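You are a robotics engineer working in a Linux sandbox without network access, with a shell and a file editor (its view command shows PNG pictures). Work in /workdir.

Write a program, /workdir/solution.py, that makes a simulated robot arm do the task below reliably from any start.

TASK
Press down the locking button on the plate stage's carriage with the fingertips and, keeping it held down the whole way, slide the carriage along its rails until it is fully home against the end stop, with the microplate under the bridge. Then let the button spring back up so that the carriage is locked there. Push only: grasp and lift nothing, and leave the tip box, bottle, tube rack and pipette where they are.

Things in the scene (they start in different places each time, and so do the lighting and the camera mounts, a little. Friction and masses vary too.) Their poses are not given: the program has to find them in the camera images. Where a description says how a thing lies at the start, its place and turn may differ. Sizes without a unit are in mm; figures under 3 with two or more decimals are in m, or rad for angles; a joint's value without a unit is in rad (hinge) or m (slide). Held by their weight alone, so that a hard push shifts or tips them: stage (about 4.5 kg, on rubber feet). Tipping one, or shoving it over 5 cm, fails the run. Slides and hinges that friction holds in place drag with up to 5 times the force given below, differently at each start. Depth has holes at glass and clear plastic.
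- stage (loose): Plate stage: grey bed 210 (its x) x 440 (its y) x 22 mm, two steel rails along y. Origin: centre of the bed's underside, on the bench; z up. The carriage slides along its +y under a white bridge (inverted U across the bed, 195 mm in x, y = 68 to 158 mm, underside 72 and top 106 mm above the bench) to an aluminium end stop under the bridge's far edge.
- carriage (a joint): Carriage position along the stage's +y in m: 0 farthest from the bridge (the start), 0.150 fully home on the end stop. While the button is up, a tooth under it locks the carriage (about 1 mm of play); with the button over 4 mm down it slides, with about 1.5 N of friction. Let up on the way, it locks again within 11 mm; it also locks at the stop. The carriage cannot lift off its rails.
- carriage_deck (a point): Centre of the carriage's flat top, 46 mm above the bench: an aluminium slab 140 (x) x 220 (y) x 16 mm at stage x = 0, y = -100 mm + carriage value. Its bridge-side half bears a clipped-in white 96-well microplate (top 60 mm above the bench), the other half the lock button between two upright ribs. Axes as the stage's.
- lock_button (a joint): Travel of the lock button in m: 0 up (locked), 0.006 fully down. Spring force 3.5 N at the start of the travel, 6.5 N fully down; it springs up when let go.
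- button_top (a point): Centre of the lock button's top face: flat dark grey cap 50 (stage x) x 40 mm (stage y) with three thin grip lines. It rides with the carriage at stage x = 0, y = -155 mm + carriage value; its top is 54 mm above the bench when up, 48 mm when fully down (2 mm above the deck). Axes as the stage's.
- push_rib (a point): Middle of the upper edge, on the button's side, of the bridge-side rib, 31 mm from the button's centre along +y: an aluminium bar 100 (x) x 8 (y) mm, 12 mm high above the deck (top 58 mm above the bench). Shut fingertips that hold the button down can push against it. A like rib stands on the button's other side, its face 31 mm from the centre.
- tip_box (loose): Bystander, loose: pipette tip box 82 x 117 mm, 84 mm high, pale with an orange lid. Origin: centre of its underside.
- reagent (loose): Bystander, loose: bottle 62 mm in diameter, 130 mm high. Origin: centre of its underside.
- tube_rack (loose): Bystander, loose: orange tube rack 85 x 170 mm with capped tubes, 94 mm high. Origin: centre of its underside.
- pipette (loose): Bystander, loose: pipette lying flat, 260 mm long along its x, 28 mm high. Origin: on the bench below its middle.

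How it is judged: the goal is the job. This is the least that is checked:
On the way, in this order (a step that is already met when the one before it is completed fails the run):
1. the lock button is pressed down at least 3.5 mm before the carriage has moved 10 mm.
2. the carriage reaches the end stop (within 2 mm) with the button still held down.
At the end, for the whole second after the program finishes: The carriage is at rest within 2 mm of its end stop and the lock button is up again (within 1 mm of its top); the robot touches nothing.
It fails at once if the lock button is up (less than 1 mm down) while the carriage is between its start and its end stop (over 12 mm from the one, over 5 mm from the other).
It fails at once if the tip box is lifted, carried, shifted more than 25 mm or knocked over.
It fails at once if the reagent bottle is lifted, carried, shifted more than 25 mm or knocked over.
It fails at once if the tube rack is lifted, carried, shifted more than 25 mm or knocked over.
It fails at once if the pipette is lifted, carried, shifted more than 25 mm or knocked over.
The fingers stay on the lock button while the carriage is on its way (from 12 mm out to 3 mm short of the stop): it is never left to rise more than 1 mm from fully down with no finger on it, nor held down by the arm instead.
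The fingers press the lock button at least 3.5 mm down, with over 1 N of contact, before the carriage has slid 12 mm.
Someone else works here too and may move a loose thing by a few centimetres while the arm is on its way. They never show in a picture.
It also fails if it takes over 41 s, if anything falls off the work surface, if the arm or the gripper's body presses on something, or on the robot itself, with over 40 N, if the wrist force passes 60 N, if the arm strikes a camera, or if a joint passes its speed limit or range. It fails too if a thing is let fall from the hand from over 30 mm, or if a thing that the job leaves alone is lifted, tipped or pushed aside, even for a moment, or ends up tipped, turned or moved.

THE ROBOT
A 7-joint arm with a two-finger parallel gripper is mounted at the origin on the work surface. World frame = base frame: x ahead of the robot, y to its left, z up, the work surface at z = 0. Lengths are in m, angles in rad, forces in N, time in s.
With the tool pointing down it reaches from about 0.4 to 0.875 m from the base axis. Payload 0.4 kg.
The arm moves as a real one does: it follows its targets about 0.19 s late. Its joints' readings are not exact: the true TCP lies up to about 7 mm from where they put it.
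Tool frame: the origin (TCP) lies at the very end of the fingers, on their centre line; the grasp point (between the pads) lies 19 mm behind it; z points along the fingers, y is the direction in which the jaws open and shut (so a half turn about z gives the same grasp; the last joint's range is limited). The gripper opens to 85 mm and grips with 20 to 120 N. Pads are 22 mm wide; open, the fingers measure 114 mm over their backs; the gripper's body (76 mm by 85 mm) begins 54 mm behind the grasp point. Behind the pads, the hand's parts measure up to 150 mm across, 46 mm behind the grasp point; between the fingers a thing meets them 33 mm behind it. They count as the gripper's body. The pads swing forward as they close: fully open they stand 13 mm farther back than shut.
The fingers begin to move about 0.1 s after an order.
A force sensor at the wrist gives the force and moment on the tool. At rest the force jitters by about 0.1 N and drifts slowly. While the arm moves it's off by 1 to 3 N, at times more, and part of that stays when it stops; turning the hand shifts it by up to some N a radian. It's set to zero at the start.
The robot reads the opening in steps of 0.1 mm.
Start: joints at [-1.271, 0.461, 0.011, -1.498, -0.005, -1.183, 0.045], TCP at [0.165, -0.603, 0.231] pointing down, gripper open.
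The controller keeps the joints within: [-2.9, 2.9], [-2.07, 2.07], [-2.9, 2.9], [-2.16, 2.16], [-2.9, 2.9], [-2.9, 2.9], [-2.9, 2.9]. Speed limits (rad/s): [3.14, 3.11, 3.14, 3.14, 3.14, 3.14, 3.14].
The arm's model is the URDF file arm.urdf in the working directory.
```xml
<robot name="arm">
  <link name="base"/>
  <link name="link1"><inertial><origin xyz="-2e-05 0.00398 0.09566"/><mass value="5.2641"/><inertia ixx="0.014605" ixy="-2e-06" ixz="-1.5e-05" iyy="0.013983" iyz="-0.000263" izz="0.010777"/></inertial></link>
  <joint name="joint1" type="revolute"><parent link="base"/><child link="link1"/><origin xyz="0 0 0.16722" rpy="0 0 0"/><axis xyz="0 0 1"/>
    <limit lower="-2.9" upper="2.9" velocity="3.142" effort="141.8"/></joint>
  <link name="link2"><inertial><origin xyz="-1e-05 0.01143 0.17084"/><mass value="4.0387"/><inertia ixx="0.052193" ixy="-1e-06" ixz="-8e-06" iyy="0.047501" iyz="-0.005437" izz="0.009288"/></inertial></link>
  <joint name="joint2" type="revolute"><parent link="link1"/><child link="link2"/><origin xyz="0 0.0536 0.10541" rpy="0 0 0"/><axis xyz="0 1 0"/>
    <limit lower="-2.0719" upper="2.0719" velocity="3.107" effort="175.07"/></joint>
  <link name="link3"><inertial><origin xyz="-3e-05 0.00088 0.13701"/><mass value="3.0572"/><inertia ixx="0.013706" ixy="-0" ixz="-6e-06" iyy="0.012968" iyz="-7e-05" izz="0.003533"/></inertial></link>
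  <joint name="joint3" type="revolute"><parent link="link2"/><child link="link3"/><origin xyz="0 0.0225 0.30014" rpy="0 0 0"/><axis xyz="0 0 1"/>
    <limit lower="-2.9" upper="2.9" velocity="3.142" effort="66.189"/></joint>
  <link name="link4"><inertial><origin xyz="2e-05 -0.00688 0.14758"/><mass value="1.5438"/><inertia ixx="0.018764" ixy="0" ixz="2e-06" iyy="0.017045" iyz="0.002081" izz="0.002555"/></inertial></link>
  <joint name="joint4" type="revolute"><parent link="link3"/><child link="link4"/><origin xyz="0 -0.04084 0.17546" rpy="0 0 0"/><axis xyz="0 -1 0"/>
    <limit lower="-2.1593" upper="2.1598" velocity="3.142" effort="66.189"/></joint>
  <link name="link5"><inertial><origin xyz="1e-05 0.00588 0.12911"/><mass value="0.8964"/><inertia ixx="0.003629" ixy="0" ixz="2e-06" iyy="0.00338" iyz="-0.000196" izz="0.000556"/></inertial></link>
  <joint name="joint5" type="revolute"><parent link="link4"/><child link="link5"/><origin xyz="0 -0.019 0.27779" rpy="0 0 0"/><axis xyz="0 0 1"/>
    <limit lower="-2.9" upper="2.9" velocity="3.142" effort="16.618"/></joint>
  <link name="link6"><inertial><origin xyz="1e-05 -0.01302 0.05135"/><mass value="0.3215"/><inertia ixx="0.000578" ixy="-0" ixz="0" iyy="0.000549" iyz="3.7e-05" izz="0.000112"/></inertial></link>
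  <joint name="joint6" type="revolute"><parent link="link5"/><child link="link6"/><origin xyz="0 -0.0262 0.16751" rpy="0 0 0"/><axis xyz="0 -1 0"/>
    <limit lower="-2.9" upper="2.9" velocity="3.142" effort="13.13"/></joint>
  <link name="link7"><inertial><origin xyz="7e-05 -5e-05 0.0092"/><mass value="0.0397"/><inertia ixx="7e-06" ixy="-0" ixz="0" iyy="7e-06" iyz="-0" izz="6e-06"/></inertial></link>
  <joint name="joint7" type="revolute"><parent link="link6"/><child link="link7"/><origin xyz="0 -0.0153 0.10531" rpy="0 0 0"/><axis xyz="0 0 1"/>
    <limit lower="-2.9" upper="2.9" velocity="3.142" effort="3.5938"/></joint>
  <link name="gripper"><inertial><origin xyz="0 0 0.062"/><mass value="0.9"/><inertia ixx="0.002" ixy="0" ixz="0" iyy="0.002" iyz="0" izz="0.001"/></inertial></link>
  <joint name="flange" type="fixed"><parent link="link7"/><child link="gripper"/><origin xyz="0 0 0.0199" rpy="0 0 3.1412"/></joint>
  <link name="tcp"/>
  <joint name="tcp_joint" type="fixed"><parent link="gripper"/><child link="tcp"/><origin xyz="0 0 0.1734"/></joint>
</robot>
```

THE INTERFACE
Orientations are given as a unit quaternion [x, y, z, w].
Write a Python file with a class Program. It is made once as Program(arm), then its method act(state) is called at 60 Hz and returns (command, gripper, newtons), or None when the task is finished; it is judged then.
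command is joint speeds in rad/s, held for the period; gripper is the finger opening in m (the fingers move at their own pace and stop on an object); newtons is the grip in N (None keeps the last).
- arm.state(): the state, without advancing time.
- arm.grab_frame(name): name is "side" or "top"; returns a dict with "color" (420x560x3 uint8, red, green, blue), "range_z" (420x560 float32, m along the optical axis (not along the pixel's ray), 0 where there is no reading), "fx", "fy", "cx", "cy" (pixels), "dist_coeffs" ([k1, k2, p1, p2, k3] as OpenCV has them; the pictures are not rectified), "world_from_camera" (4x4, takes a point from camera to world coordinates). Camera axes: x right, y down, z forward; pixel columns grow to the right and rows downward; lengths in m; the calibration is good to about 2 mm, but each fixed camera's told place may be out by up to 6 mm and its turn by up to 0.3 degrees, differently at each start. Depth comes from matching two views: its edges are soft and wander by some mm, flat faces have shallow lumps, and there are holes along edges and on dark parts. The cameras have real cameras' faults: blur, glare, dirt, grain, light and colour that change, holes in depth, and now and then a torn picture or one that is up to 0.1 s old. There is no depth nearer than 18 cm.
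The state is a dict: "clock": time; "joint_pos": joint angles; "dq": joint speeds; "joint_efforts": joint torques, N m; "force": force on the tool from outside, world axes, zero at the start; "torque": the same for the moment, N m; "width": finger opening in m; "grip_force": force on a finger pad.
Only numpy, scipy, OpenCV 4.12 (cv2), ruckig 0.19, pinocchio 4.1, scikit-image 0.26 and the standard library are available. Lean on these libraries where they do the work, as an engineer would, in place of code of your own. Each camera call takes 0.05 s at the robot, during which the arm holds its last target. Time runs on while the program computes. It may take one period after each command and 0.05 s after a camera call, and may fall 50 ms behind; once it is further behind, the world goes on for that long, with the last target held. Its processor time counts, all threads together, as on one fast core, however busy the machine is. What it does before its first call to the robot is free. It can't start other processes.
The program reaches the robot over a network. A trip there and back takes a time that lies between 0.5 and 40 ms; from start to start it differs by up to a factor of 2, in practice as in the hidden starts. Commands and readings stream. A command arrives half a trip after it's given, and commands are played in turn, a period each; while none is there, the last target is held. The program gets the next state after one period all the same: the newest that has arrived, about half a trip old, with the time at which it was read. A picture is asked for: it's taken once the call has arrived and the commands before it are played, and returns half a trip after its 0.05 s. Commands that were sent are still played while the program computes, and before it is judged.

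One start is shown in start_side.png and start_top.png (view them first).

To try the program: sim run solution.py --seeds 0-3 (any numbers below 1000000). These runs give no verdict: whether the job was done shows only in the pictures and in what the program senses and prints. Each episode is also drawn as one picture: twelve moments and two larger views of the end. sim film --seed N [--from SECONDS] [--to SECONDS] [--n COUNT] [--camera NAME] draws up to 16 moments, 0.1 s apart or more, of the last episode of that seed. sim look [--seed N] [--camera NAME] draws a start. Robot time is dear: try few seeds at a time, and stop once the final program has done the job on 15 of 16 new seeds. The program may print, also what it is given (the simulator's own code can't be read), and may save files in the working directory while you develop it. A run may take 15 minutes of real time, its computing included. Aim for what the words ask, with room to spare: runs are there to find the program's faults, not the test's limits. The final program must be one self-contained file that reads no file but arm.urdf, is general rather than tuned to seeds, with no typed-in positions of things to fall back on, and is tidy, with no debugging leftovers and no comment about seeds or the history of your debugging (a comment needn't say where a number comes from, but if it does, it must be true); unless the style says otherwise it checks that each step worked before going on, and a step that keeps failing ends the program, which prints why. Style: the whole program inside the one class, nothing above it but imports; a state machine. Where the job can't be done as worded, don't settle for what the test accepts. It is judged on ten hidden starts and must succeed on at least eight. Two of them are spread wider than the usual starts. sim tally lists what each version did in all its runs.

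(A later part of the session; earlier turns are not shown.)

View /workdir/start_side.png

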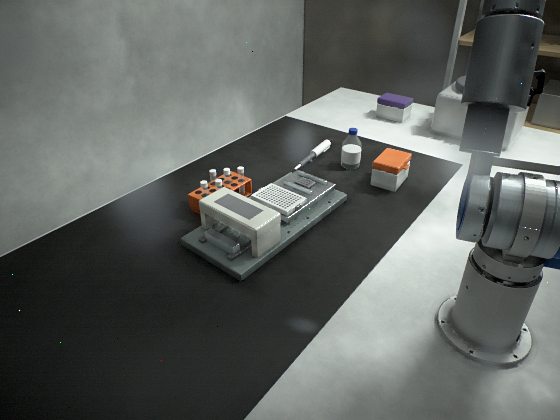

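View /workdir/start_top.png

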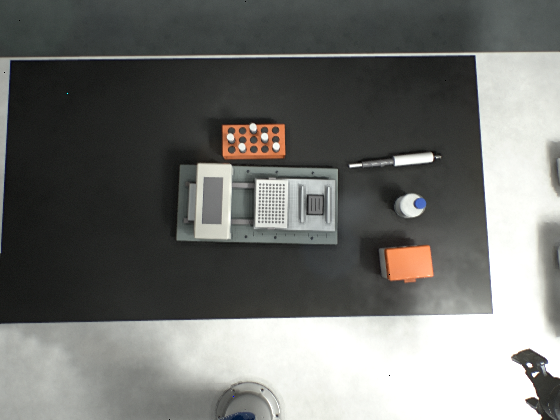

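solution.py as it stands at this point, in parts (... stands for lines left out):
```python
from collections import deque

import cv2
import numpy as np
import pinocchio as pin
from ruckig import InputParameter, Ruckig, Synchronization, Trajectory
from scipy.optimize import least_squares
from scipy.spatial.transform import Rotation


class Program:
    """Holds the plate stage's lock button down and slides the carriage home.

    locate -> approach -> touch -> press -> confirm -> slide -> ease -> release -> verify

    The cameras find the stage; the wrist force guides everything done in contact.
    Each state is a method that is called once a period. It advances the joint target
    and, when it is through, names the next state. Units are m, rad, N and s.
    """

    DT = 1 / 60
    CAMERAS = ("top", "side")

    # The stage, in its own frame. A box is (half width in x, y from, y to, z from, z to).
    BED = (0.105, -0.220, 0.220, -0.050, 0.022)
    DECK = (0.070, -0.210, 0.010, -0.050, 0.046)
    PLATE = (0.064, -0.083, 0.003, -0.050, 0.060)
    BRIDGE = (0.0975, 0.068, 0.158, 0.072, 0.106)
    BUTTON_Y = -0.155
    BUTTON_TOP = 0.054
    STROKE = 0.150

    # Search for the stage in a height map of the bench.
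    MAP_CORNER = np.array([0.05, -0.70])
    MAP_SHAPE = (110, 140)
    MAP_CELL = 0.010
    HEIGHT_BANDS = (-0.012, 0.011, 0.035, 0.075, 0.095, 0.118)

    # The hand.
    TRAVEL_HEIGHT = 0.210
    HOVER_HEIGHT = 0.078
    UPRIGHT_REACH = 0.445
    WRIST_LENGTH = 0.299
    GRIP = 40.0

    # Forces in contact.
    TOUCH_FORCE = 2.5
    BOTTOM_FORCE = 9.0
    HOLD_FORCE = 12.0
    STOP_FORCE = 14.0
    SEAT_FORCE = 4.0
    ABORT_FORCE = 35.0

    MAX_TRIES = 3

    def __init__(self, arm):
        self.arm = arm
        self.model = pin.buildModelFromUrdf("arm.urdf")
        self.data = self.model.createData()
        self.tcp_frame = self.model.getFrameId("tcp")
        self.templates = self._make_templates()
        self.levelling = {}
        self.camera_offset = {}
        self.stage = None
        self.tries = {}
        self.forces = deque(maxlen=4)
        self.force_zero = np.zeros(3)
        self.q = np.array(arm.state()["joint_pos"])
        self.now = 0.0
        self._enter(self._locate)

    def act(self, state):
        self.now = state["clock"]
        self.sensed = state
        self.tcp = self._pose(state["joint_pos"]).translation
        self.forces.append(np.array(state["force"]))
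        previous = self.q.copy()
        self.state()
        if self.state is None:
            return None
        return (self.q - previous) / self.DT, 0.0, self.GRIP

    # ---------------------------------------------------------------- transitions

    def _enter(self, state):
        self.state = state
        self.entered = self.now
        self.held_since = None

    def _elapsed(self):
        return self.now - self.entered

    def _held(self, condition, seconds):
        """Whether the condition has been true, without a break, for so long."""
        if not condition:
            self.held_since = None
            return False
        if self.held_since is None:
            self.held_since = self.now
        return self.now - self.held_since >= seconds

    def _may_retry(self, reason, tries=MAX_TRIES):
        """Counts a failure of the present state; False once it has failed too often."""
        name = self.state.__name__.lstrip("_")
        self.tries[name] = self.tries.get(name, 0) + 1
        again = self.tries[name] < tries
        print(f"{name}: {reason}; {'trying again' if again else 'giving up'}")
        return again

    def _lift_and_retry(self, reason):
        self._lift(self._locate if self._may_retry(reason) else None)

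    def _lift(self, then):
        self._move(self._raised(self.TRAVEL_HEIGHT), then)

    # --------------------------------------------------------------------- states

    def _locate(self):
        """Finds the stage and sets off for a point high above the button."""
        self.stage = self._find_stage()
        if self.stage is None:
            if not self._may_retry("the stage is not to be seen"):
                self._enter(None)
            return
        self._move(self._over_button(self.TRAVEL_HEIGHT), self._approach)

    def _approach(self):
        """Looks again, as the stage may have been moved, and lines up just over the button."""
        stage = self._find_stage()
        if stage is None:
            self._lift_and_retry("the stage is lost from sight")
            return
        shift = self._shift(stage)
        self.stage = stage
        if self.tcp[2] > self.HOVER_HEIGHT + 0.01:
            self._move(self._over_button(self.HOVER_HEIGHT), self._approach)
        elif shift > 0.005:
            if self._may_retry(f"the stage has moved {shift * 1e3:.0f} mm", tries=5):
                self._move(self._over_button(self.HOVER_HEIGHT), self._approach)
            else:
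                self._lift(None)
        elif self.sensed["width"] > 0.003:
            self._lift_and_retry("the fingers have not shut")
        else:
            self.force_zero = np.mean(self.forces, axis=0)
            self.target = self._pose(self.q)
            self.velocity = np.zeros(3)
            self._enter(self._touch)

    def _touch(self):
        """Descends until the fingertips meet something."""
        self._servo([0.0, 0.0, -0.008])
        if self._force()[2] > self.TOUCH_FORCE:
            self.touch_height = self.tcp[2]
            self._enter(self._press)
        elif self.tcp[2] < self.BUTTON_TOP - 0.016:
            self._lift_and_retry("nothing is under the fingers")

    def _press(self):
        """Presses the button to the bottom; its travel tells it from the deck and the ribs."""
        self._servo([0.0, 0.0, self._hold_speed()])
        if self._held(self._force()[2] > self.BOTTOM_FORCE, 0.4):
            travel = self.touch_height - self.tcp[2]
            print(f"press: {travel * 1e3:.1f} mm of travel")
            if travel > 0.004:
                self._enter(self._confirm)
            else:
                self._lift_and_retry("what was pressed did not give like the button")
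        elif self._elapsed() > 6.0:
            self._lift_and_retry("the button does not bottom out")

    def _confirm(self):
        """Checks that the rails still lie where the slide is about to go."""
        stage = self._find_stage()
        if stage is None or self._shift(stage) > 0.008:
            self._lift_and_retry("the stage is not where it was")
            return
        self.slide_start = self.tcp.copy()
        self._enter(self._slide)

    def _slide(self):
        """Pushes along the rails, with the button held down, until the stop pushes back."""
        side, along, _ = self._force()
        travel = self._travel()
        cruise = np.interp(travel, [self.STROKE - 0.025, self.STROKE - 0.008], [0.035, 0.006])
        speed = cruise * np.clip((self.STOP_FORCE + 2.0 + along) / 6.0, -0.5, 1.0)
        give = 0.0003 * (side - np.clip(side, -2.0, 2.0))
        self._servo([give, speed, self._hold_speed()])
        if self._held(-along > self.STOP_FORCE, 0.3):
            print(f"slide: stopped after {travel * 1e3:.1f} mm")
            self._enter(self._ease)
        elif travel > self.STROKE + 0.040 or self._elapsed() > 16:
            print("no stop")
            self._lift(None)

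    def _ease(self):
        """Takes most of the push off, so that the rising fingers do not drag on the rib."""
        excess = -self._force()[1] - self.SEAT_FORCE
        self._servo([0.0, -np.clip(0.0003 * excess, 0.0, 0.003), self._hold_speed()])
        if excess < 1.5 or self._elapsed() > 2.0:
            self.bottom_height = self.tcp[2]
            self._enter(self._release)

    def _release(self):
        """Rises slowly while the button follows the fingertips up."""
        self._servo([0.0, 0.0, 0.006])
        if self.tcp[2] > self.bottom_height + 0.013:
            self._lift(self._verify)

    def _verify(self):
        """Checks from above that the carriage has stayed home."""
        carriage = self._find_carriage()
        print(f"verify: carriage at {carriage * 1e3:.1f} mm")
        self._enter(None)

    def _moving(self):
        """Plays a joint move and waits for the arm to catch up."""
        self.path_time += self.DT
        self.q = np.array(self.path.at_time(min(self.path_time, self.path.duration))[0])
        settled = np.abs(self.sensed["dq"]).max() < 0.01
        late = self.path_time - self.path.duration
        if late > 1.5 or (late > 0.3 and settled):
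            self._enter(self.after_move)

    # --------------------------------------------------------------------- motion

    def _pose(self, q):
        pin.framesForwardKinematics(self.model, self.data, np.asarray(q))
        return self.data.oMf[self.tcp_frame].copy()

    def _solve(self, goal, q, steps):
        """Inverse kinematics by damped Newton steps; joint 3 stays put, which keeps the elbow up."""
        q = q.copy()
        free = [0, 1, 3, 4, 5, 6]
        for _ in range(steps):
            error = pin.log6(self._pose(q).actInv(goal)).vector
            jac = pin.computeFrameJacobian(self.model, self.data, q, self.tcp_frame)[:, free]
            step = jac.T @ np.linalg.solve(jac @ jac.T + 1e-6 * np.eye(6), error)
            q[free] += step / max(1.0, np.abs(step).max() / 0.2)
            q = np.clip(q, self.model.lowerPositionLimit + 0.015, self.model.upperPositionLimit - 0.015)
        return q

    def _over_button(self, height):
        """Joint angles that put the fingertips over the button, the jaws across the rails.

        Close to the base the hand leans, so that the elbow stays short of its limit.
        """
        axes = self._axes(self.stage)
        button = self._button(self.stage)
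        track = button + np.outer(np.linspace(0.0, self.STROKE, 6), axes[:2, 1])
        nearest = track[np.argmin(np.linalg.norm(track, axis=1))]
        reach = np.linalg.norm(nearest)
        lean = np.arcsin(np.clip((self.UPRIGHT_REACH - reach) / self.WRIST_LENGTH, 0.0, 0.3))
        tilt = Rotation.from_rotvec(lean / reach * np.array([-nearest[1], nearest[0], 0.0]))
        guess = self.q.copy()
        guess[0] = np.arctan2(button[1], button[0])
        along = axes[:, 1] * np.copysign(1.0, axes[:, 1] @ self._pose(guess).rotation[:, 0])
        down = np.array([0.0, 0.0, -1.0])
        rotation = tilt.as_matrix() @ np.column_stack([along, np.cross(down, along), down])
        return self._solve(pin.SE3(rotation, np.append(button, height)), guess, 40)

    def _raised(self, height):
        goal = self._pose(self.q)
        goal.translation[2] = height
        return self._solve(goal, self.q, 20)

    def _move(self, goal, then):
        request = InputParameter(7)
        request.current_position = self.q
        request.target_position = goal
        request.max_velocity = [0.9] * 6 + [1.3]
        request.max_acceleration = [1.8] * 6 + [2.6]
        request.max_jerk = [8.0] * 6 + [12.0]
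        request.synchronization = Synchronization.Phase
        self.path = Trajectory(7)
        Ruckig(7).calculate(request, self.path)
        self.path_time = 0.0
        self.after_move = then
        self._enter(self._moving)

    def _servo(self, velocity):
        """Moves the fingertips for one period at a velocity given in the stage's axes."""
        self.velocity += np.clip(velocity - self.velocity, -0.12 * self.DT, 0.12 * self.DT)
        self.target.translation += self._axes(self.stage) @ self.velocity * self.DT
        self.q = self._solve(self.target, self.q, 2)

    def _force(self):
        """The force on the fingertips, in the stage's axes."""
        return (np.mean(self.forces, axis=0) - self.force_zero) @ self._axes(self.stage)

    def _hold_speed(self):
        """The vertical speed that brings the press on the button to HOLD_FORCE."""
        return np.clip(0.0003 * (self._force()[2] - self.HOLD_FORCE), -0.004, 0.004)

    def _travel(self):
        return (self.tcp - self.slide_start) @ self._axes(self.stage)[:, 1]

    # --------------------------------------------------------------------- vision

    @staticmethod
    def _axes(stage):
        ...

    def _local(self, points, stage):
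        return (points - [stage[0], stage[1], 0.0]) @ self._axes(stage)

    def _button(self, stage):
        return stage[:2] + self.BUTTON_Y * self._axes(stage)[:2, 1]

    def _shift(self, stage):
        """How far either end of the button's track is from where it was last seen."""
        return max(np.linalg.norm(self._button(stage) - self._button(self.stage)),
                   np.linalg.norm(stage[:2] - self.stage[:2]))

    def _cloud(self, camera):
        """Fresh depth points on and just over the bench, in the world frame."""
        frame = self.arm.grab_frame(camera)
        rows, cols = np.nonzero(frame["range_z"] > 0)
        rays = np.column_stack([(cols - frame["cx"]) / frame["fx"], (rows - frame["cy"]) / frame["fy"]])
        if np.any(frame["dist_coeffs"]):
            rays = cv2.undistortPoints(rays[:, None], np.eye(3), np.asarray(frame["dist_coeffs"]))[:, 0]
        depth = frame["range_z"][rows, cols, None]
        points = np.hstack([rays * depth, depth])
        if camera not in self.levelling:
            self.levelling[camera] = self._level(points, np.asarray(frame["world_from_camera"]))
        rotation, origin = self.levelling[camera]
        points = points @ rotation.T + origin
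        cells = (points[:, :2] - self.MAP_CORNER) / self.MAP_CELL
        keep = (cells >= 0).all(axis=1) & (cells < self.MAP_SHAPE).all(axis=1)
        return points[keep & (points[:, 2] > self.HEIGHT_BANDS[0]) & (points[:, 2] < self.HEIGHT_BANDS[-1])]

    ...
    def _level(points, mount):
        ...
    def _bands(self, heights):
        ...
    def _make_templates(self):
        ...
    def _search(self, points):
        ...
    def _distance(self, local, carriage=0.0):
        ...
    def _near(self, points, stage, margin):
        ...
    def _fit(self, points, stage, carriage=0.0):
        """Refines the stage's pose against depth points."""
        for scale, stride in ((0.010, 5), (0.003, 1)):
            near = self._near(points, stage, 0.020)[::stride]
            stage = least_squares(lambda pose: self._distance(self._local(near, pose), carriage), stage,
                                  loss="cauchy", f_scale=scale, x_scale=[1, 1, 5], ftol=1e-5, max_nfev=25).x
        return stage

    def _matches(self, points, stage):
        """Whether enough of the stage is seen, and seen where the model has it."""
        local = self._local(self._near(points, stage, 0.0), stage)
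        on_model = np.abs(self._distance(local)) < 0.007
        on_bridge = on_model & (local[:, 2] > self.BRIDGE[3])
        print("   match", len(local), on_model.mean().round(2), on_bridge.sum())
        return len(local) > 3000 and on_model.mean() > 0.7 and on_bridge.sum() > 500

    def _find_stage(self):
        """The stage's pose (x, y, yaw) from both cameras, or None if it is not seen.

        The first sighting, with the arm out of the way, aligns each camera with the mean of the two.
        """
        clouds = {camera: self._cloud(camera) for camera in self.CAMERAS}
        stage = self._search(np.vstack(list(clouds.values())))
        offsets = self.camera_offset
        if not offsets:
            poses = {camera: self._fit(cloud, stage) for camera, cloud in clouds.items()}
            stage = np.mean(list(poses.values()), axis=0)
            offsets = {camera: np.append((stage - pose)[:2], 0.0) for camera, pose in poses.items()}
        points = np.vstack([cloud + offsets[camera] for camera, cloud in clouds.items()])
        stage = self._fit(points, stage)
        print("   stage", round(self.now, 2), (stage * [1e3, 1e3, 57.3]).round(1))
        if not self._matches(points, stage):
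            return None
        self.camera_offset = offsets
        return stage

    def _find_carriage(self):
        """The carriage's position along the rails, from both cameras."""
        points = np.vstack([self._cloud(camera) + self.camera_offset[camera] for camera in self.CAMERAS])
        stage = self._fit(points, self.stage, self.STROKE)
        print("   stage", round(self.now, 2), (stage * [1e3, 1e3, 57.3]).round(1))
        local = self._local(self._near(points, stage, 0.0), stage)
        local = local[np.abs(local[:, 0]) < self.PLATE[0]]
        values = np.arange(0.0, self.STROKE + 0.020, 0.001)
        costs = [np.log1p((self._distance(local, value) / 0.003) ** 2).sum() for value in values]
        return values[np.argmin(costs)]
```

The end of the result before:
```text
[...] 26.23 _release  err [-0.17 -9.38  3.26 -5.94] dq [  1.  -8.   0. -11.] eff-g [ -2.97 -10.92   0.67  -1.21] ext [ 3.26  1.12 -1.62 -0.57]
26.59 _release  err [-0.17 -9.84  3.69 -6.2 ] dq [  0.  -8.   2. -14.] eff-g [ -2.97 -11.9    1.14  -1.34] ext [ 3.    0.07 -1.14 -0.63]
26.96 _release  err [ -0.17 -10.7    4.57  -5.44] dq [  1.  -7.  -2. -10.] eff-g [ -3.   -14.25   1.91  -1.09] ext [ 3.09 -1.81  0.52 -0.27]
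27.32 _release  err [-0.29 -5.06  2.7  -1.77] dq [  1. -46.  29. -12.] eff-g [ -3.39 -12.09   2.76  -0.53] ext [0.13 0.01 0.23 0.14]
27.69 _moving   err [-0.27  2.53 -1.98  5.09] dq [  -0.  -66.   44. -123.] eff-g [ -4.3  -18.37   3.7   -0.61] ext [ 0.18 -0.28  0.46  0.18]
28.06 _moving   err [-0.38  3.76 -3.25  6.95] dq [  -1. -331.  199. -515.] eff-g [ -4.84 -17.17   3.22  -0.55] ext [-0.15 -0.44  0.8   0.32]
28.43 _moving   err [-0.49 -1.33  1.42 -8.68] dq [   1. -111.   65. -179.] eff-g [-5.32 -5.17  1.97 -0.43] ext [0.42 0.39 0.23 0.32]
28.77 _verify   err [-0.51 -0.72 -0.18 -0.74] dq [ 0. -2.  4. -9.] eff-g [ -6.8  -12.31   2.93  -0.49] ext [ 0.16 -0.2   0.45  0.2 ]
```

```bash
cd /workdir; python3 - <<'E'
s=open('solution.py').read()
a=s.index("    # The hand.\n"); b=s.index("    def _moving(self):")
s=s[:a]+'''    # The hand.
    TRAVEL_HEIGHT = 0.210
    HOVER_HEIGHT = 0.076
    UPRIGHT_REACH = 0.445
    WRIST_LENGTH = 0.299
    GRIP = 40.0

    # In contact, a joint that reverses sticks until its target has crossed a friction band.
    # The half width of that band is fed forward for the joints that set the fingers' height.
    FRICTION_BAND = np.array([0.0, 4.0e-3, 0.0, 2.3e-3, 0.0, 1.0e-3, 0.0])
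    REVERSAL_TRAVEL = 0.3e-3

    # Forces in contact.
    TOUCH_FORCE = 2.0
    BOTTOM_FORCE = 10.5
    HOLD_FORCE = 15.0
    STOP_FORCE = 12.5
    SEAT_FORCE = 4.0
    ABORT_FORCE = 42.0

    # Where to aim along the rails, from the button's centre, on each try.
    AIMS = (0.0, -0.012, 0.012)
    TIME_LIMIT = 38.0

    def __init__(self, arm):
        self.arm = arm
        self.model = pin.buildModelFromUrdf("arm.urdf")
        self.data = self.model.createData()
        self.tcp_frame = self.model.getFrameId("tcp")
        self.templates = self._make_templates()
        self.levelling = {}
        self.camera_offset = {}
        self.stage = None
        self.failures = Counter()
        self.forces = deque(maxlen=4)
        self.force_zero = np.zeros(3)
        self.hold_force = self.HOLD_FORCE
        self.servoing = False
        self.q = np.array(arm.state()["joint_pos"])
        self.now = 0.0
        self._enter(self._locate)

    def act(self, state):
        self.now = state["clock"]
        self.sensed = state
        self.tcp = self._pose(state["joint_pos"]).translation
        self.forces.append(np.array(state["force"]))
        previous = self.q.copy()
        if self.servoing and np.linalg.norm(self._force()) > self.ABORT_FORCE:
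            self._give_up("the force on the fingers is too high")
        elif self.servoing and self.now > self.TIME_LIMIT:
            self._give_up("time is up")
        self.state()
        if self.state is None:
            return None
        return (self.q - previous) / self.DT, 0.0, self.GRIP

    # ---------------------------------------------------------------- transitions

    def _enter(self, state):
        self.state = state
        self.entered = self.now
        self.held_since = None

    def _elapsed(self):
        return self.now - self.entered

    def _held(self, condition, seconds):
        """Whether the condition has been true, without a break, for so long."""
        if not condition:
            self.held_since = None
            return False
        if self.held_since is None:
            self.held_since = self.now
        return self.now - self.held_since >= seconds

    def _may_retry(self, reason, tries=3):
        """Counts a failure of the present state. After too many it gives up and returns False."""
        self.failures[self.state] += 1
        if self.failures[self.state] >= tries:
            self._give_up(reason)
            return False
        print(f"{self.now:.1f} s: {reason}; trying again")
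        return True

    def _approach_again(self, reason):
        if self._may_retry(reason):
            self._move(self._raised(self.HOVER_HEIGHT), self._approach)

    def _give_up(self, reason):
        print(f"{self.now:.1f} s: giving up: {reason}")
        self._move(self._raised(self.TRAVEL_HEIGHT), None)

    # --------------------------------------------------------------------- states

    def _locate(self):
        """Finds the stage and sets off for a point high above the button."""
        self.stage = self._find_stage()
        if self.stage is None:
            self._may_retry("the stage is not to be seen", tries=6)
        else:
            self._move(self._over_button(self.TRAVEL_HEIGHT), self._approach)

    def _approach(self):
        """Looks again, as the stage may have been moved, and lines up just over the button."""
        stage = self._find_stage()
        if stage is None:
            self._may_retry("the stage is lost from sight", tries=8)
            return
        self.stage = stage
        hover = self._over_button(self.HOVER_HEIGHT)
        error = np.linalg.norm(self._pose(hover).translation - self._pose(self.q).translation)
        if self.tcp[2] > (self.HOVER_HEIGHT + self.TRAVEL_HEIGHT) / 2:
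            self._move(hover, self._approach)
        elif error > 0.004:
            if self._may_retry(f"the fingers are {error * 1e3:.0f} mm off their aim", tries=8):
                self._move(hover, self._approach)
        elif self.sensed["width"] > 0.003:
            self._may_retry("the fingers have not shut", tries=8)
        else:
            self._start_servo(self._touch)

    def _touch(self):
        """Descends until the fingertips meet something."""
        self._servo([0.0, 0.0, -0.009])
        if self._force()[2] > self.TOUCH_FORCE:
            self.touch_height = self.tcp[2]
            self._enter(self._press)
        elif self.tcp[2] < self.BUTTON_TOP - 0.018:
            self._approach_again("nothing is under the fingers")

    def _press(self):
        """Presses the button to the bottom; its travel tells it from the deck and the ribs."""
        self._servo([0.0, 0.0, self._hold_speed()])
        if self._held(self._force()[2] > self.BOTTOM_FORCE, 0.5):
            travel = self.touch_height - self.tcp[2]
            if travel > 0.004:
                print(f"{self.now:.1f} s: button pressed {travel * 1e3:.1f} mm")
                self._enter(self._confirm)
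            else:
                self._approach_again(f"what was pressed gave only {travel * 1e3:.1f} mm")
        elif self._elapsed() > 7.0:
            self._approach_again("the button does not bottom out")

    def _confirm(self):
        """Checks that the rails still lie where the slide is about to go."""
        stage = self._find_stage()
        if stage is None:
            self._may_retry("the stage is lost from sight", tries=6)
        elif self._shift(stage) > 0.006:
            self._approach_again("the stage has been moved")
        else:
            self.slide_start = self.tcp.copy()
            self._enter(self._slide)

    def _slide(self):
        """Pushes along the rails, with the button held down, until something pushes back.

        The fingers draw the carriage by friction or, if they slip, by the rib, so they
        may go farther than it does. The push pauses if the press on the button fades.
        """
        _, along, up = self._force()
        speed = np.interp(self._travel(), [self.STROKE - 0.020, self.STROKE - 0.005], [0.028, 0.010])
        speed *= min(self._elapsed(), 1.0)
        speed *= np.clip((up - 6.0) / 4.0, 0.0, 1.0)
        speed *= np.clip((self.STOP_FORCE + 2.0 + along) / 5.0, -0.3, 1.0)
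        self._servo([self._side_speed(), speed, self._hold_speed()])
        if self._held(-along > self.STOP_FORCE, 0.25):
            self._enter(self._check_home)
        elif self._travel() > self.STROKE + 0.045:
            self._give_up("the end stop was not met")

    def _check_home(self):
        """Checks, before letting go, that it is the end stop that has been met."""
        travel, carriage = self._travel(), self._find_carriage()
        if travel > self.STROKE - 0.004 and carriage > self.STROKE - 0.007:
            print(f"{self.now:.1f} s: end stop met after {travel * 1e3:.1f} mm, seen {carriage*1e3:.0f}")
            self._enter(self._ease)
        elif self._may_retry(f"the carriage is held up at {carriage * 1e3:.0f} mm"):
            self._enter(self._unjam)

    def _unjam(self):
        """Takes the push off the locking tooth and presses the button harder."""
        self.hold_force = self.HOLD_FORCE + 6.0
        self._servo([self._side_speed(), self._back_off_speed(1.0), self._hold_speed()])
        if self._elapsed() > 2.0:
            self._enter(self._slide)

    def _ease(self):
        """Takes most of the push off; what is left keeps the carriage on the stop."""
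        self._servo([self._side_speed(), self._back_off_speed(self.SEAT_FORCE), self._hold_speed()])
        if -self._force()[1] < self.SEAT_FORCE + 2.5 or self._elapsed() > 3.0:
            self.bottom_height = self.tcp[2]
            self._enter(self._release)

    def _release(self):
        """Rises, the button following, until clear of the ribs; then centres over the button."""
        self._servo([0.0, self._back_off_speed(self.SEAT_FORCE), 0.008])
        if self.tcp[2] > self.bottom_height + 0.011:
            centre = self.slide_start + self.STROKE * self._axes(self.stage)[:, 1]
            centre[2] = self.bottom_height + 0.016
            self._move(self._shifted(centre), self._start_feel)

    def _start_feel(self):
        self._start_servo(self._feel)

    def _feel(self):
        """Touches the button lightly to check that it is up, which means that it has locked."""
        self._servo([0.0, 0.0, -0.005])
        rise = self.tcp[2] - self.bottom_height
        if self._force()[2] < self.TOUCH_FORCE and rise > -0.002:
            return
        if rise > 0.0045:
            print(f"{self.now:.1f} s: button has risen {rise * 1e3:.1f} mm")
            self._move(self._raised(self.TRAVEL_HEIGHT), self._verify)
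        elif self._may_retry(f"the button has risen only {rise * 1e3:.1f} mm", tries=2):
            self._enter(self._slide)

    def _verify(self):
        """Checks, with the hand out of the way, that the carriage has stayed home."""
        carriage = self._find_carriage()
        if carriage > self.STROKE - 0.007:
            print(f"{self.now:.1f} s: done; the carriage is locked, seen at {carriage * 1e3:.0f} mm")
            self._enter(None)
        else:
            self._may_retry(f"the carriage is seen at {carriage * 1e3:.0f} mm, short of the stop")

'''+s[b:]
s=s.replace("from collections import deque","from collections import Counter, deque")
s=s.replace("    locate -> approach -> touch -> press -> confirm -> slide -> ease -> release -> verify","    locate -> approach -> touch -> press -> confirm -> slide -> check_home -> ease\n           -> release -> feel -> verify")
s=s.replace('''        button = self._button(self.stage)
        track''','''        button = self._button(self.stage) + self.AIMS[self.failures[self._press]] * axes[:2, 1]
        track''')
a=s.index("    def _raised(self"); b=s.index("    def _move(self")
s=s[:a]+'''    def _shifted(self, position):
        """Joint angles that put the fingertips there without turning the hand."""
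        return self._solve(pin.SE3(self._pose(self.q).rotation, position), self.q, 20)

    def _raised(self, height):
        return self._shifted(np.append(self._pose(self.q).translation[:2], height))

'''+s[b:]
s=s.replace("        self.after_move = then\n","        self.after_move = then\n        self.servoing = False\n")
a=s.index("    def _servo(self"); b=s.index("    def _travel(self")
s=s[:a]+'''    def _start_servo(self, state):
        """Zeroes the force and prepares a descent from where the hand is at rest."""
        self.force_zero = np.mean(self.forces, axis=0)
        self.target = self._pose(self.q)
        self.velocity = np.zeros(3)
        self.q_ideal = self.q.copy()
        self.descent_sign = np.sign(self._raised(self.target.translation[2] - 0.01) - self.q)
        self.friction_sign = self.descent_sign.copy()
        self.servoing = True
        self._enter(state)

    def _servo(self, velocity):
        """Moves the fingertips for one period at a velocity given in the stage's axes."""
        self.velocity += np.clip(velocity - self.velocity, -0.15 * self.DT, 0.15 * self.DT)
        self.target.translation += self._axes(self.stage) @ self.velocity * self.DT
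        ideal = self._solve(self.target, self.q_ideal, 2)
        self.friction_sign = np.clip(self.friction_sign + (ideal - self.q_ideal) / self.REVERSAL_TRAVEL, -1, 1)
        self.q_ideal = ideal
        self.q = ideal + self.FRICTION_BAND * (self.friction_sign - self.descent_sign)

    def _force(self):
        """The force on the fingertips, in the stage's axes."""
        return (np.mean(self.forces, axis=0) - self.force_zero) @ self._axes(self.stage)

    def _hold_speed(self):
        """The vertical speed that keeps the press on the button at the hold force."""
        return np.clip(0.0003 * (self._force()[2] - self.hold_force), -0.004, 0.008)

    def _side_speed(self):
        """The speed across the rails that gives way to a side force."""
        side = self._force()[0]
        return 0.0004 * (side - np.clip(side, -2.0, 2.0))

    def _back_off_speed(self, push):
        """The speed along the rails that lowers the push to the given force."""
        return np.clip(0.0012 * (self._force()[1] + push), -0.008, 0.0)

'''+s[b:]
open('solution.py','w').write(s)
E
sed -i "s/'_seat'/'_check_home','_unjam','_feel'/" dev/plot.py dev/plotq.py
cat solution.py dev/logger.txt > dev/run.py; sim run dev/run.py --seeds 1-4 | grep -v match; python3 dev/plot.py 4
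```

View /workdir/pics/a.png

```text
seed 1: ran (25.6 s, 1.29 s of it while the program computed)
  peaks (forces smoothed over 0.04 s; joint_speed as a share of its limit): {'wrist_N': 20.97, 'joint_speed': 0.33}
  printed:
       stage 0.0 [ 5.455e+02  7.570e+01 -3.000e-01]
       stage 2.81 [ 5.455e+02  7.590e+01 -2.000e-01]
       stage 4.55 [ 5.453e+02  7.570e+01 -4.000e-01]
    10.1 s: button pressed 6.0 mm
       stage 10.1 [ 5.455e+02  7.590e+01 -2.000e-01]
       stage 17.36 [ 5.455e+02  7.600e+01 -5.000e-01]
    17.4 s: end stop met after 150.3 mm, seen 154
    22.6 s: button has risen 6.2 mm
       stage 24.07 [ 5.455e+02  7.610e+01 -3.000e-01]
    24.1 s: done; the carriage is locked, seen at 153 mm
    /workdir/data/run_1799214882.706.pkl
seed 2: ran (25.82 s, 1.21 s of it while the program computed)
  peaks (forces smoothed over 0.04 s; joint_speed as a share of its limit): {'wrist_N': 20.51, 'joint_speed': 0.36}
  printed:
       stage 0.0 [ 5.836e+02  4.000e-01 -3.800e+00]
       stage 2.67 [583.    0.9  -3.8]
       stage 4.36 [ 5.835e+02  2.000e-01 -3.800e+00]
    9.9 s: button pressed 6.0 mm
       stage 9.93 [ 5.835e+02  5.000e-01 -3.800e+00]
       stage 17.44 [ 5.832e+02  2.000e-01 -3.800e+00]
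    17.4 s: end stop met after 150.3 mm, seen 154
    22.8 s: button has risen 6.2 mm
       stage 24.28 [583.2   1.   -3.8]
    24.3 s: done; the carriage is locked, seen at 153 mm
    /workdir/data/run_1799214881.804.pkl
seed 3: ran (25.67 s, 1.44 s of it while the program computed)
  peaks (forces smoothed over 0.04 s; joint_speed as a share of its limit): {'wrist_N': 19.39, 'joint_speed': 0.29}
  printed:
       stage 0.0 [455.3 126.1  18.3]
       stage 2.96 [455.2 126.2  18.2]
       stage 4.76 [455.5 126.5  18.2]
    10.2 s: button pressed 6.0 mm
       stage 10.18 [455.5 126.3  18.3]
       stage 17.29 [454.9 126.4  18.1]
    17.3 s: end stop met after 150.7 mm, seen 153
    22.5 s: button has risen 6.2 mm
       stage 24.02 [455.1 126.4  18.2]
    24.0 s: done; the carriage is locked, seen at 152 mm
    /workdir/data/run_1799214882.938.pkl
seed 4: ran (25.29 s, 1.09 s of it while the program computed)
  peaks (forces smoothed over 0.04 s; joint_speed as a share of its limit): {'wrist_N': 22.87, 'joint_speed': 0.33}
  printed:
       stage 0.0 [482.7  70.9 -18.2]
       stage 2.73 [482.3  70.9 -18.1]
       stage 4.43 [482.6  70.8 -18. ]
    9.7 s: button pressed 6.0 mm
       stage 9.72 [482.4  70.4 -18.2]
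       stage 16.93 [482.3  71.1 -18.2]
    16.9 s: end stop met after 150.2 mm, seen 153
    22.2 s: button has risen 6.1 mm
       stage 23.72 [482.5  71.1 -18.3]
    23.7 s: done; the carriage is locked, seen at 153 mm
    /workdir/data/run_1799214884.560.pkl
seed 1 drawn, picture: /workdir/pics/film_14_1.png
seed 2 drawn, picture: /workdir/pics/film_14_2.png
seed 3 drawn, picture: /workdir/pics/film_14_3.png
seed 4 drawn, picture: /workdir/pics/film_14_4.png
4 run
```

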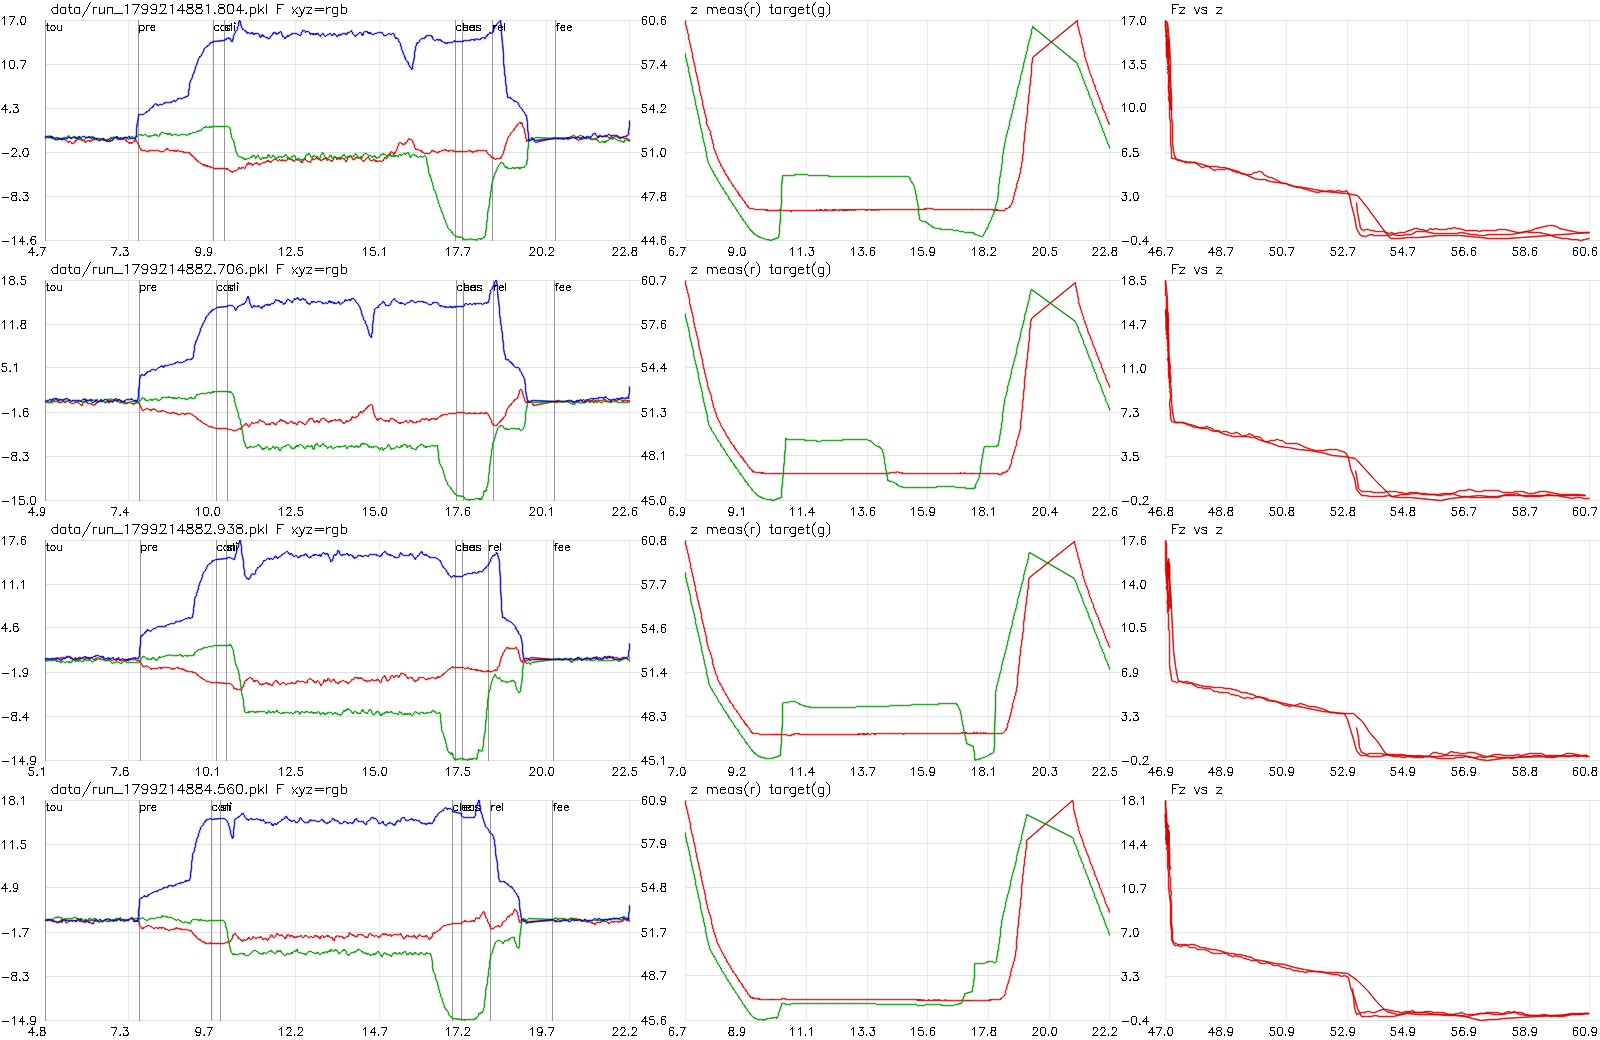

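```bash
cd /workdir; cat > dev/percam.py <<'E'
import sys,pickle,glob,time,numpy as np
sys.path.insert(0,'.')
from solution import Program
np.set_printoptions(precision=1,suppress=True,linewidth=200)
class A:
    def state(s): return s.st
    def grab_frame(s,n): return s.f
for fn in sorted(glob.glob('data/run*'))[-6:]:
    log,fr=pickle.load(open(fn,'rb'));a=A();a.st=log[0]['st'];p=Program(a);s0=log[0]['stage'];print(fn)
    for i,(n,f) in enumerate(fr):
        a.f=f;c=p._cloud(n);car=0 if i<8 else .15
        s=p._fit(c,s0,car);L=p._local(p._near(c,s,0),s);on=abs(p._distance(L,car))<.007
        l=L[abs(L[:,0])<.064];v=np.arange(-.01,.17,.001);k=[np.log1p((p._distance(l,x)/.003)**2).sum() for x in v]
        print('  %-4s'%n,(s-s0)*[1e3,1e3,57.3],len(L),on.mean().round(2),(on&(L[:,2]>.072)).sum(),'car %.0f'%(v[np.argmin(k)]*1e3), 'search',(p._search(c)-s0)*[1e3,1e3,57.3] if i<8 else '')
E
OMP_NUM_THREADS=1 python3 dev/percam.py
```

```text
data/run_1799214642.230.pkl
  top  [ 2.5  0.3 -0.3] 11933 0.93 2591 car 1 search [ 2.3 -1.2  0.1]
  side [-2.3 -0.4  0.1] 10616 0.88 2344 car 1 search [-7.7  8.8  0.1]
  top  [ 2.5 -0.2 -0.4] 6741 0.91 2527 car -0 search [ 2.3 -1.2  0.1]
  side [-2.5 -0.6 -0.1] 10665 0.89 2404 car 1 search [-7.7  8.8  0.1]
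  top  [ 2.5 -0.1 -0.6] 8306 0.91 2621 car 1 search [ 2.3 -1.2  0.1]
  side [-2.4 -0.6 -0.1] 10696 0.87 2378 car 1 search [-7.7  8.8  0.1]
  top  [ 2.   0.6 -0.5] 8593 0.91 2535 car 1 search [ 2.3 -1.2  0.1]
  side [-2.7 -0.5 -0.1] 10771 0.87 2358 car 1 search [-7.7  8.8  0.1]
  top  [ 1.7 -0.5 -0.4] 8800 0.92 802 car 149 search 
  side [-2.1  0.3 -0.2] 10536 0.88 2399 car 157 search 
data/run_1799214642.758.pkl
  top  [-2.6  3.4 -0.1] 11512 0.92 2499 car 1 search [-0.5 -0.7 -4.7]
  side [ 2.7 -3.4  0. ] 10852 0.86 2842 car 2 search [-10.5   9.3   5.3]
  top  [-2.4  3.3  0.1] 6079 0.89 2562 car -0 search [-0.5 -0.7 -4.7]
  side [ 2.6 -3.4  0. ] 10776 0.86 2799 car 1 search [-10.5  -0.7   5.3]
  top  [-2.1  3.1 -0.3] 7547 0.89 2537 car -0 search [-0.5 -0.7 -4.7]
  side [ 2.8 -3.4 -0.1] 11032 0.86 2850 car 1 search [-10.5   9.3   5.3]
  top  [-1.9  3.3 -0.3] 7852 0.9 2499 car -1 search [-0.5 -0.7 -4.7]
  side [ 2.6 -3.3 -0. ] 10983 0.85 2829 car 2 search [-10.5   9.3   5.3]
  top  [-2.3  3.7 -0.1] 8249 0.93 896 car 151 search 
  side [ 2.4 -2.7 -0.1] 10854 0.88 2919 car 170 search 
data/run_1799214881.804.pkl
  top  [-1.4 -0.9 -0.1] 11442 0.92 2506 car -1 search [ 1.4 -5.4 -1.2]
  side [1.5 0.9 0. ] 9047 0.86 2295 car 2 search [ 1.4  4.6 -1.2]
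  top  [-1.3 -0.3 -0.5] 7148 0.91 2508 car -0 search [-8.6  4.6 -1.2]
  side [0.8 1.2 0.1] 9069 0.85 2324 car 2 search [-8.6  4.6 -1.2]
  top  [-1.6 -1.3 -0.2] 7583 0.9 2514 car -1 search [ 1.4 -5.4 -1.2]
  side [ 1.3  0.7 -0. ] 9152 0.84 2291 car 2 search [ 1.4  4.6 -1.2]
  top  [-0.6 -1.1 -0.1] 7770 0.9 2515 car -1 search [ 1.4 -5.4 -1.2]
  side [1.2 0.9 0. ] 9203 0.84 2224 car 2 search [ 1.4  4.6 -1.2]
  top  [-1.7 -2.3 -0.2] 7746 0.91 831 car 149 search 
  side [ 1.   0.9 -0. ] 8884 0.84 2341 car 170 search 
  top  [-1.7 -3.  -0.3] 6432 0.91 8 car 150 search 
  side [ 1.1  1.8 -0. ] 8947 0.88 2369 car 153 search 
data/run_1799214882.706.pkl
  top  [-2.6  3.4 -0.1] 11512 0.92 2499 car 1 search [-0.5 -0.7 -4.7]
  side [ 2.7 -3.4  0. ] 10852 0.86 2842 car 2 search [-10.5   9.3   5.3]
  top  [-2.3  3.3 -0.2] 6087 0.89 2506 car -0 search [-0.5 -0.7 -4.7]
  side [ 2.7 -3.2  0.1] 10979 0.87 2860 car 2 search [-10.5  -0.7   5.3]
  top  [-2.4  3.1 -0.3] 7556 0.9 2495 car -1 search [-0.5 -0.7 -4.7]
  side [ 2.5 -3.3 -0.1] 11015 0.86 2832 car 2 search [-10.5   9.3   5.3]
  top  [-2.1  3.5 -0.2] 7856 0.9 2521 car -0 search [-0.5 -0.7 -4.7]
  side [ 2.6 -3.2  0. ] 11089 0.84 2845 car 2 search [-10.5   9.3   5.3]
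  top  [-2.3  3.2 -0.3] 7801 0.92 659 car 151 search 
  side [ 2.6 -3.  -0.2] 10450 0.85 2803 car 170 search 
  top  [-2.8  3.3 -0.2] 7194 0.93 555 car 151 search 
  side [ 2.7 -2.9  0. ] 10782 0.88 2894 car 170 search 
data/run_1799214882.938.pkl
  top  [ 0.1 -1.  -0.1] 11616 0.93 2604 car -0 search [-0.3 -1.1  1.7]
  side [-0.1  1.   0. ] 13409 0.85 3875 car 3 search [-10.3   8.9   1.7]
  top  [ 0.5 -0.9 -0.2] 5916 0.9 2466 car 1 search [-0.3 -1.1  1.7]
  side [-0.3  1.1 -0. ] 13384 0.85 3914 car 3 search [-10.3   8.9   1.7]
  top  [-0.2 -1.3  0.2] 7278 0.9 2555 car -1 search [-0.3 -1.1  1.7]
  side [ 0.1  1.5 -0.1] 13437 0.84 3888 car 2 search [-10.3   8.9   1.7]
  top  [ 0.2 -0.9  0.2] 7643 0.9 2609 car -0 search [-0.3 -1.1  1.7]
  side [-0.   1.2 -0. ] 13524 0.83 3902 car 3 search [-10.3   8.9   1.7]
  top  [ 0.  -1.4 -0.1] 8028 0.93 956 car 149 search 
  side [-0.6  1.4 -0.2] 12426 0.84 3919 car 170 search 
  top  [ 0.1 -1.5 -0.1] 8135 0.92 1133 car 149 search 
  side [-0.4  1.4 -0. ] 13270 0.87 3956 car 170 search 
data/run_1799214884.560.pkl
  top  [-1.7  2.2 -0.6] 11512 0.93 2539 car -0 search [ 2.3  4.1 -1.8]
  side [ 1.9 -2.2  0.1] 12518 0.88 3005 car 1 search [2.3 4.1 3.2]
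  top  [-1.9  1.7 -0.4] 7265 0.91 2539 car -1 search [ 2.3 -5.9 -1.8]
  side [ 1.6 -2.1  0.2] 12476 0.88 2996 car 1 search [-7.7  4.1  3.2]
  top  [-1.   2.  -0.4] 8372 0.91 2498 car -1 search [ 2.3 -5.9 -1.8]
  side [ 1.8 -2.2  0.2] 12625 0.87 3010 car 1 search [2.3 4.1 3.2]
  top  [-1.6  1.5 -0.3] 8616 0.91 2533 car -0 search [ 2.3  4.1 -1.8]
  side [ 1.5 -2.6  0.1] 12497 0.87 3005 car 1 search [ 2.3  4.1 -1.8]
  top  [-1.9  1.5 -0.3] 8532 0.91 1196 car 149 search 
  side [ 1.5 -1.7  0.1] 12290 0.87 3046 car 155 search 
  top  [-1.8  0.5 -0.6] 8208 0.91 1060 car 149 search 
  side [ 1.8 -1.5 -0.1] 12331 0.87 3030 car 154 search
```

```bash
cd /workdir; python3 - <<'E'
s=open('solution.py').read()
a=s.index("    def _matches(self")
s=s[:a]+'''    def _matches(self, points, stage):
        """Whether a camera sees enough of the stage, and sees it where the model has it."""
        local = self._local(self._near(points, stage, 0.0), stage)
        on_model = np.abs(self._distance(local)) < 0.007
        on_bridge = on_model & (local[:, 2] > self.BRIDGE[3])
        return len(local) > 2500 and on_model.mean() > 0.72 and on_bridge.sum() > 500

    def _find_stage(self):
        """The stage's pose (x, y, yaw): the mean over the cameras that see it.

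        None if neither does, or if they disagree by more than their mounts can explain.
        """
        clouds = [self._cloud(camera) for camera in self.CAMERAS]
        rough = self._search(np.vstack(clouds))
        poses = [self._fit(cloud, rough) for cloud in clouds]
        poses = [pose for pose, cloud in zip(poses, clouds) if self._matches(cloud, pose)]
        if not poses or self._gap(poses[0], poses[-1]) > 0.025:
            return None
        return np.mean(poses, axis=0)

    def _find_carriage(self):
        """The carriage's position along the rails, seen from above.

        Where the arm hides its edges, ties are broken in favour of the end stop.
        """
        points = self._cloud("top")
        stage = self._fit(points, self.stage, self.STROKE)
        local = self._local(self._near(points, stage, 0.0), stage)
        local = local[np.abs(local[:, 0]) < self.PLATE[0]]
        values = np.arange(0.0, self.STROKE + 0.020, 0.001)
        costs = [np.log1p((self._distance(local, value) / 0.003) ** 2).sum() for value in values]
        return values[np.argmin(costs + 500.0 * np.abs(values - self.STROKE))]
'''
a=s.index("    def _shift(self"); b=s.index("    def _cloud(self")
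s=s[:a]+'''    def _gap(self, stage, other):
        """How far apart two poses of the stage put the button's track, at its worse end."""
        return max(np.linalg.norm(self._button(stage) - self._button(other)),
                   np.linalg.norm(stage[:2] - other[:2]))

'''+s[b:]
def rep(x,y):
    global s
    assert s.count(x)==1,x
    s=s.replace(x,y)
rep("        self.camera_offset = {}\n","")
rep("self._shift(stage) > 0.006","self._gap(stage, self.stage) > self.MOVED")
rep(", seen {carriage*1e3:.0f}","")
rep("self.AIMS[self.failures[self._press]]","self.AIMS[self.misses % len(self.AIMS)]")
rep("        self.failures = Counter()\n","        self.failures = Counter()\n        self.misses = 0\n")
rep('''            return
        self.stage = stage
''','''            return
        if self._gap(stage, self.stage) > self.MOVED:
            print(f"{self.now:.1f} s: the stage has been moved {self._gap(stage, self.stage) * 1e3:.0f} mm")
            self.misses = 0
        self.stage = stage
''')
rep('''                self._approach_again(f"what was''','''                self.misses += 1
                self._approach_again(f"what was''')
rep("    # Where to aim along the rails, from the button's centre, on each try.\n    AIMS = (0.0, -0.012, 0.012)\n    TIME_LIMIT = 38.0\n",
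"""    # Where to aim along the rails, from the button's centre, after each miss.
    AIMS = (0.0, -0.012, 0.012)

    # Two sightings farther apart than this mean that the stage has been moved.
    MOVED = 0.008

    # When to leave off, so that the hand is clear before the time allowed is over.
    TIME_LIMIT = 37.5
""")
rep('''    def _start_feel(self):
''','''    def _start_feel(self):
        """Zeroes the force afresh, now that the fingers are free."""
''')
rep('''           -> release -> feel -> verify
''','''           -> release -> start_feel -> feel -> verify
''')
rep('''names the next state. Units are m, rad, N and s.''','''names the next state. The state "moving" plays the free moves
    between them, and "unjam" frees a carriage that is held up. Units are m, rad, N and s.''')
open('solution.py','w').write(s)
E
mk(){ cat solution.py dev/logger.txt - > dev/$1.py; }
# rib landing (aim off by 24 mm) + first sighting off by 35 mm, as if the stage had been moved
mk f1 <<'E'
_L=Program
class Program(_L):
    AIMS=(0.026,0.014,0.038); n=0
    def _find_stage(s):
        r=super()._find_stage(); s.n+=1
        return r+[.025,-.025,.05] if s.n<=2 else r
E
# strong lean of the hand, and a light hold so that the fingers slip on to the rib
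mk f2 <<'E'
_L=Program
class Program(_L):
    UPRIGHT_REACH=0.49; STOP_FORCE=18.0
E
sim run dev/f1.py --seeds 5; sim run dev/f2.py --seeds 4;  python3 dev/plot.py 2
```

View /workdir/pics/a.png

```text
seed 5: ran (32.59 s, 1.52 s of it while the program computed)
  peaks (forces smoothed over 0.04 s; joint_speed as a share of its limit): {'wrist_N': 22.53, 'joint_speed': 0.29}
  printed:
    4.6 s: the stage has been moved 42 mm
    4.6 s: the fingers are 41 mm off their aim; trying again
    9.5 s: what was pressed gave only 0.5 mm; trying again
    10.4 s: the fingers are 12 mm off their aim; trying again
    16.9 s: button pressed 6.0 mm
    24.4 s: end stop met after 150.2 mm
    29.7 s: button has risen 6.2 mm
    31.1 s: done; the carriage is locked, seen at 150 mm
    /workdir/data/run_1799215020.936.pkl
seed 5 drawn, picture: /workdir/pics/film_15_5.png
1 run
seed 4: ran (28.95 s, 0.92 s of it while the program computed)
  peaks (forces smoothed over 0.04 s; joint_speed as a share of its limit): {'wrist_N': 26.51, 'joint_speed': 0.34}
  printed:
    9.7 s: button pressed 6.4 mm
    20.0 s: end stop met after 173.8 mm
    26.0 s: button has risen 6.8 mm
    27.5 s: done; the carriage is locked, seen at 149 mm
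    /workdir/data/run_1799215055.103.pkl
seed 4 drawn, picture: /workdir/pics/film_16_4.png
1 run
```

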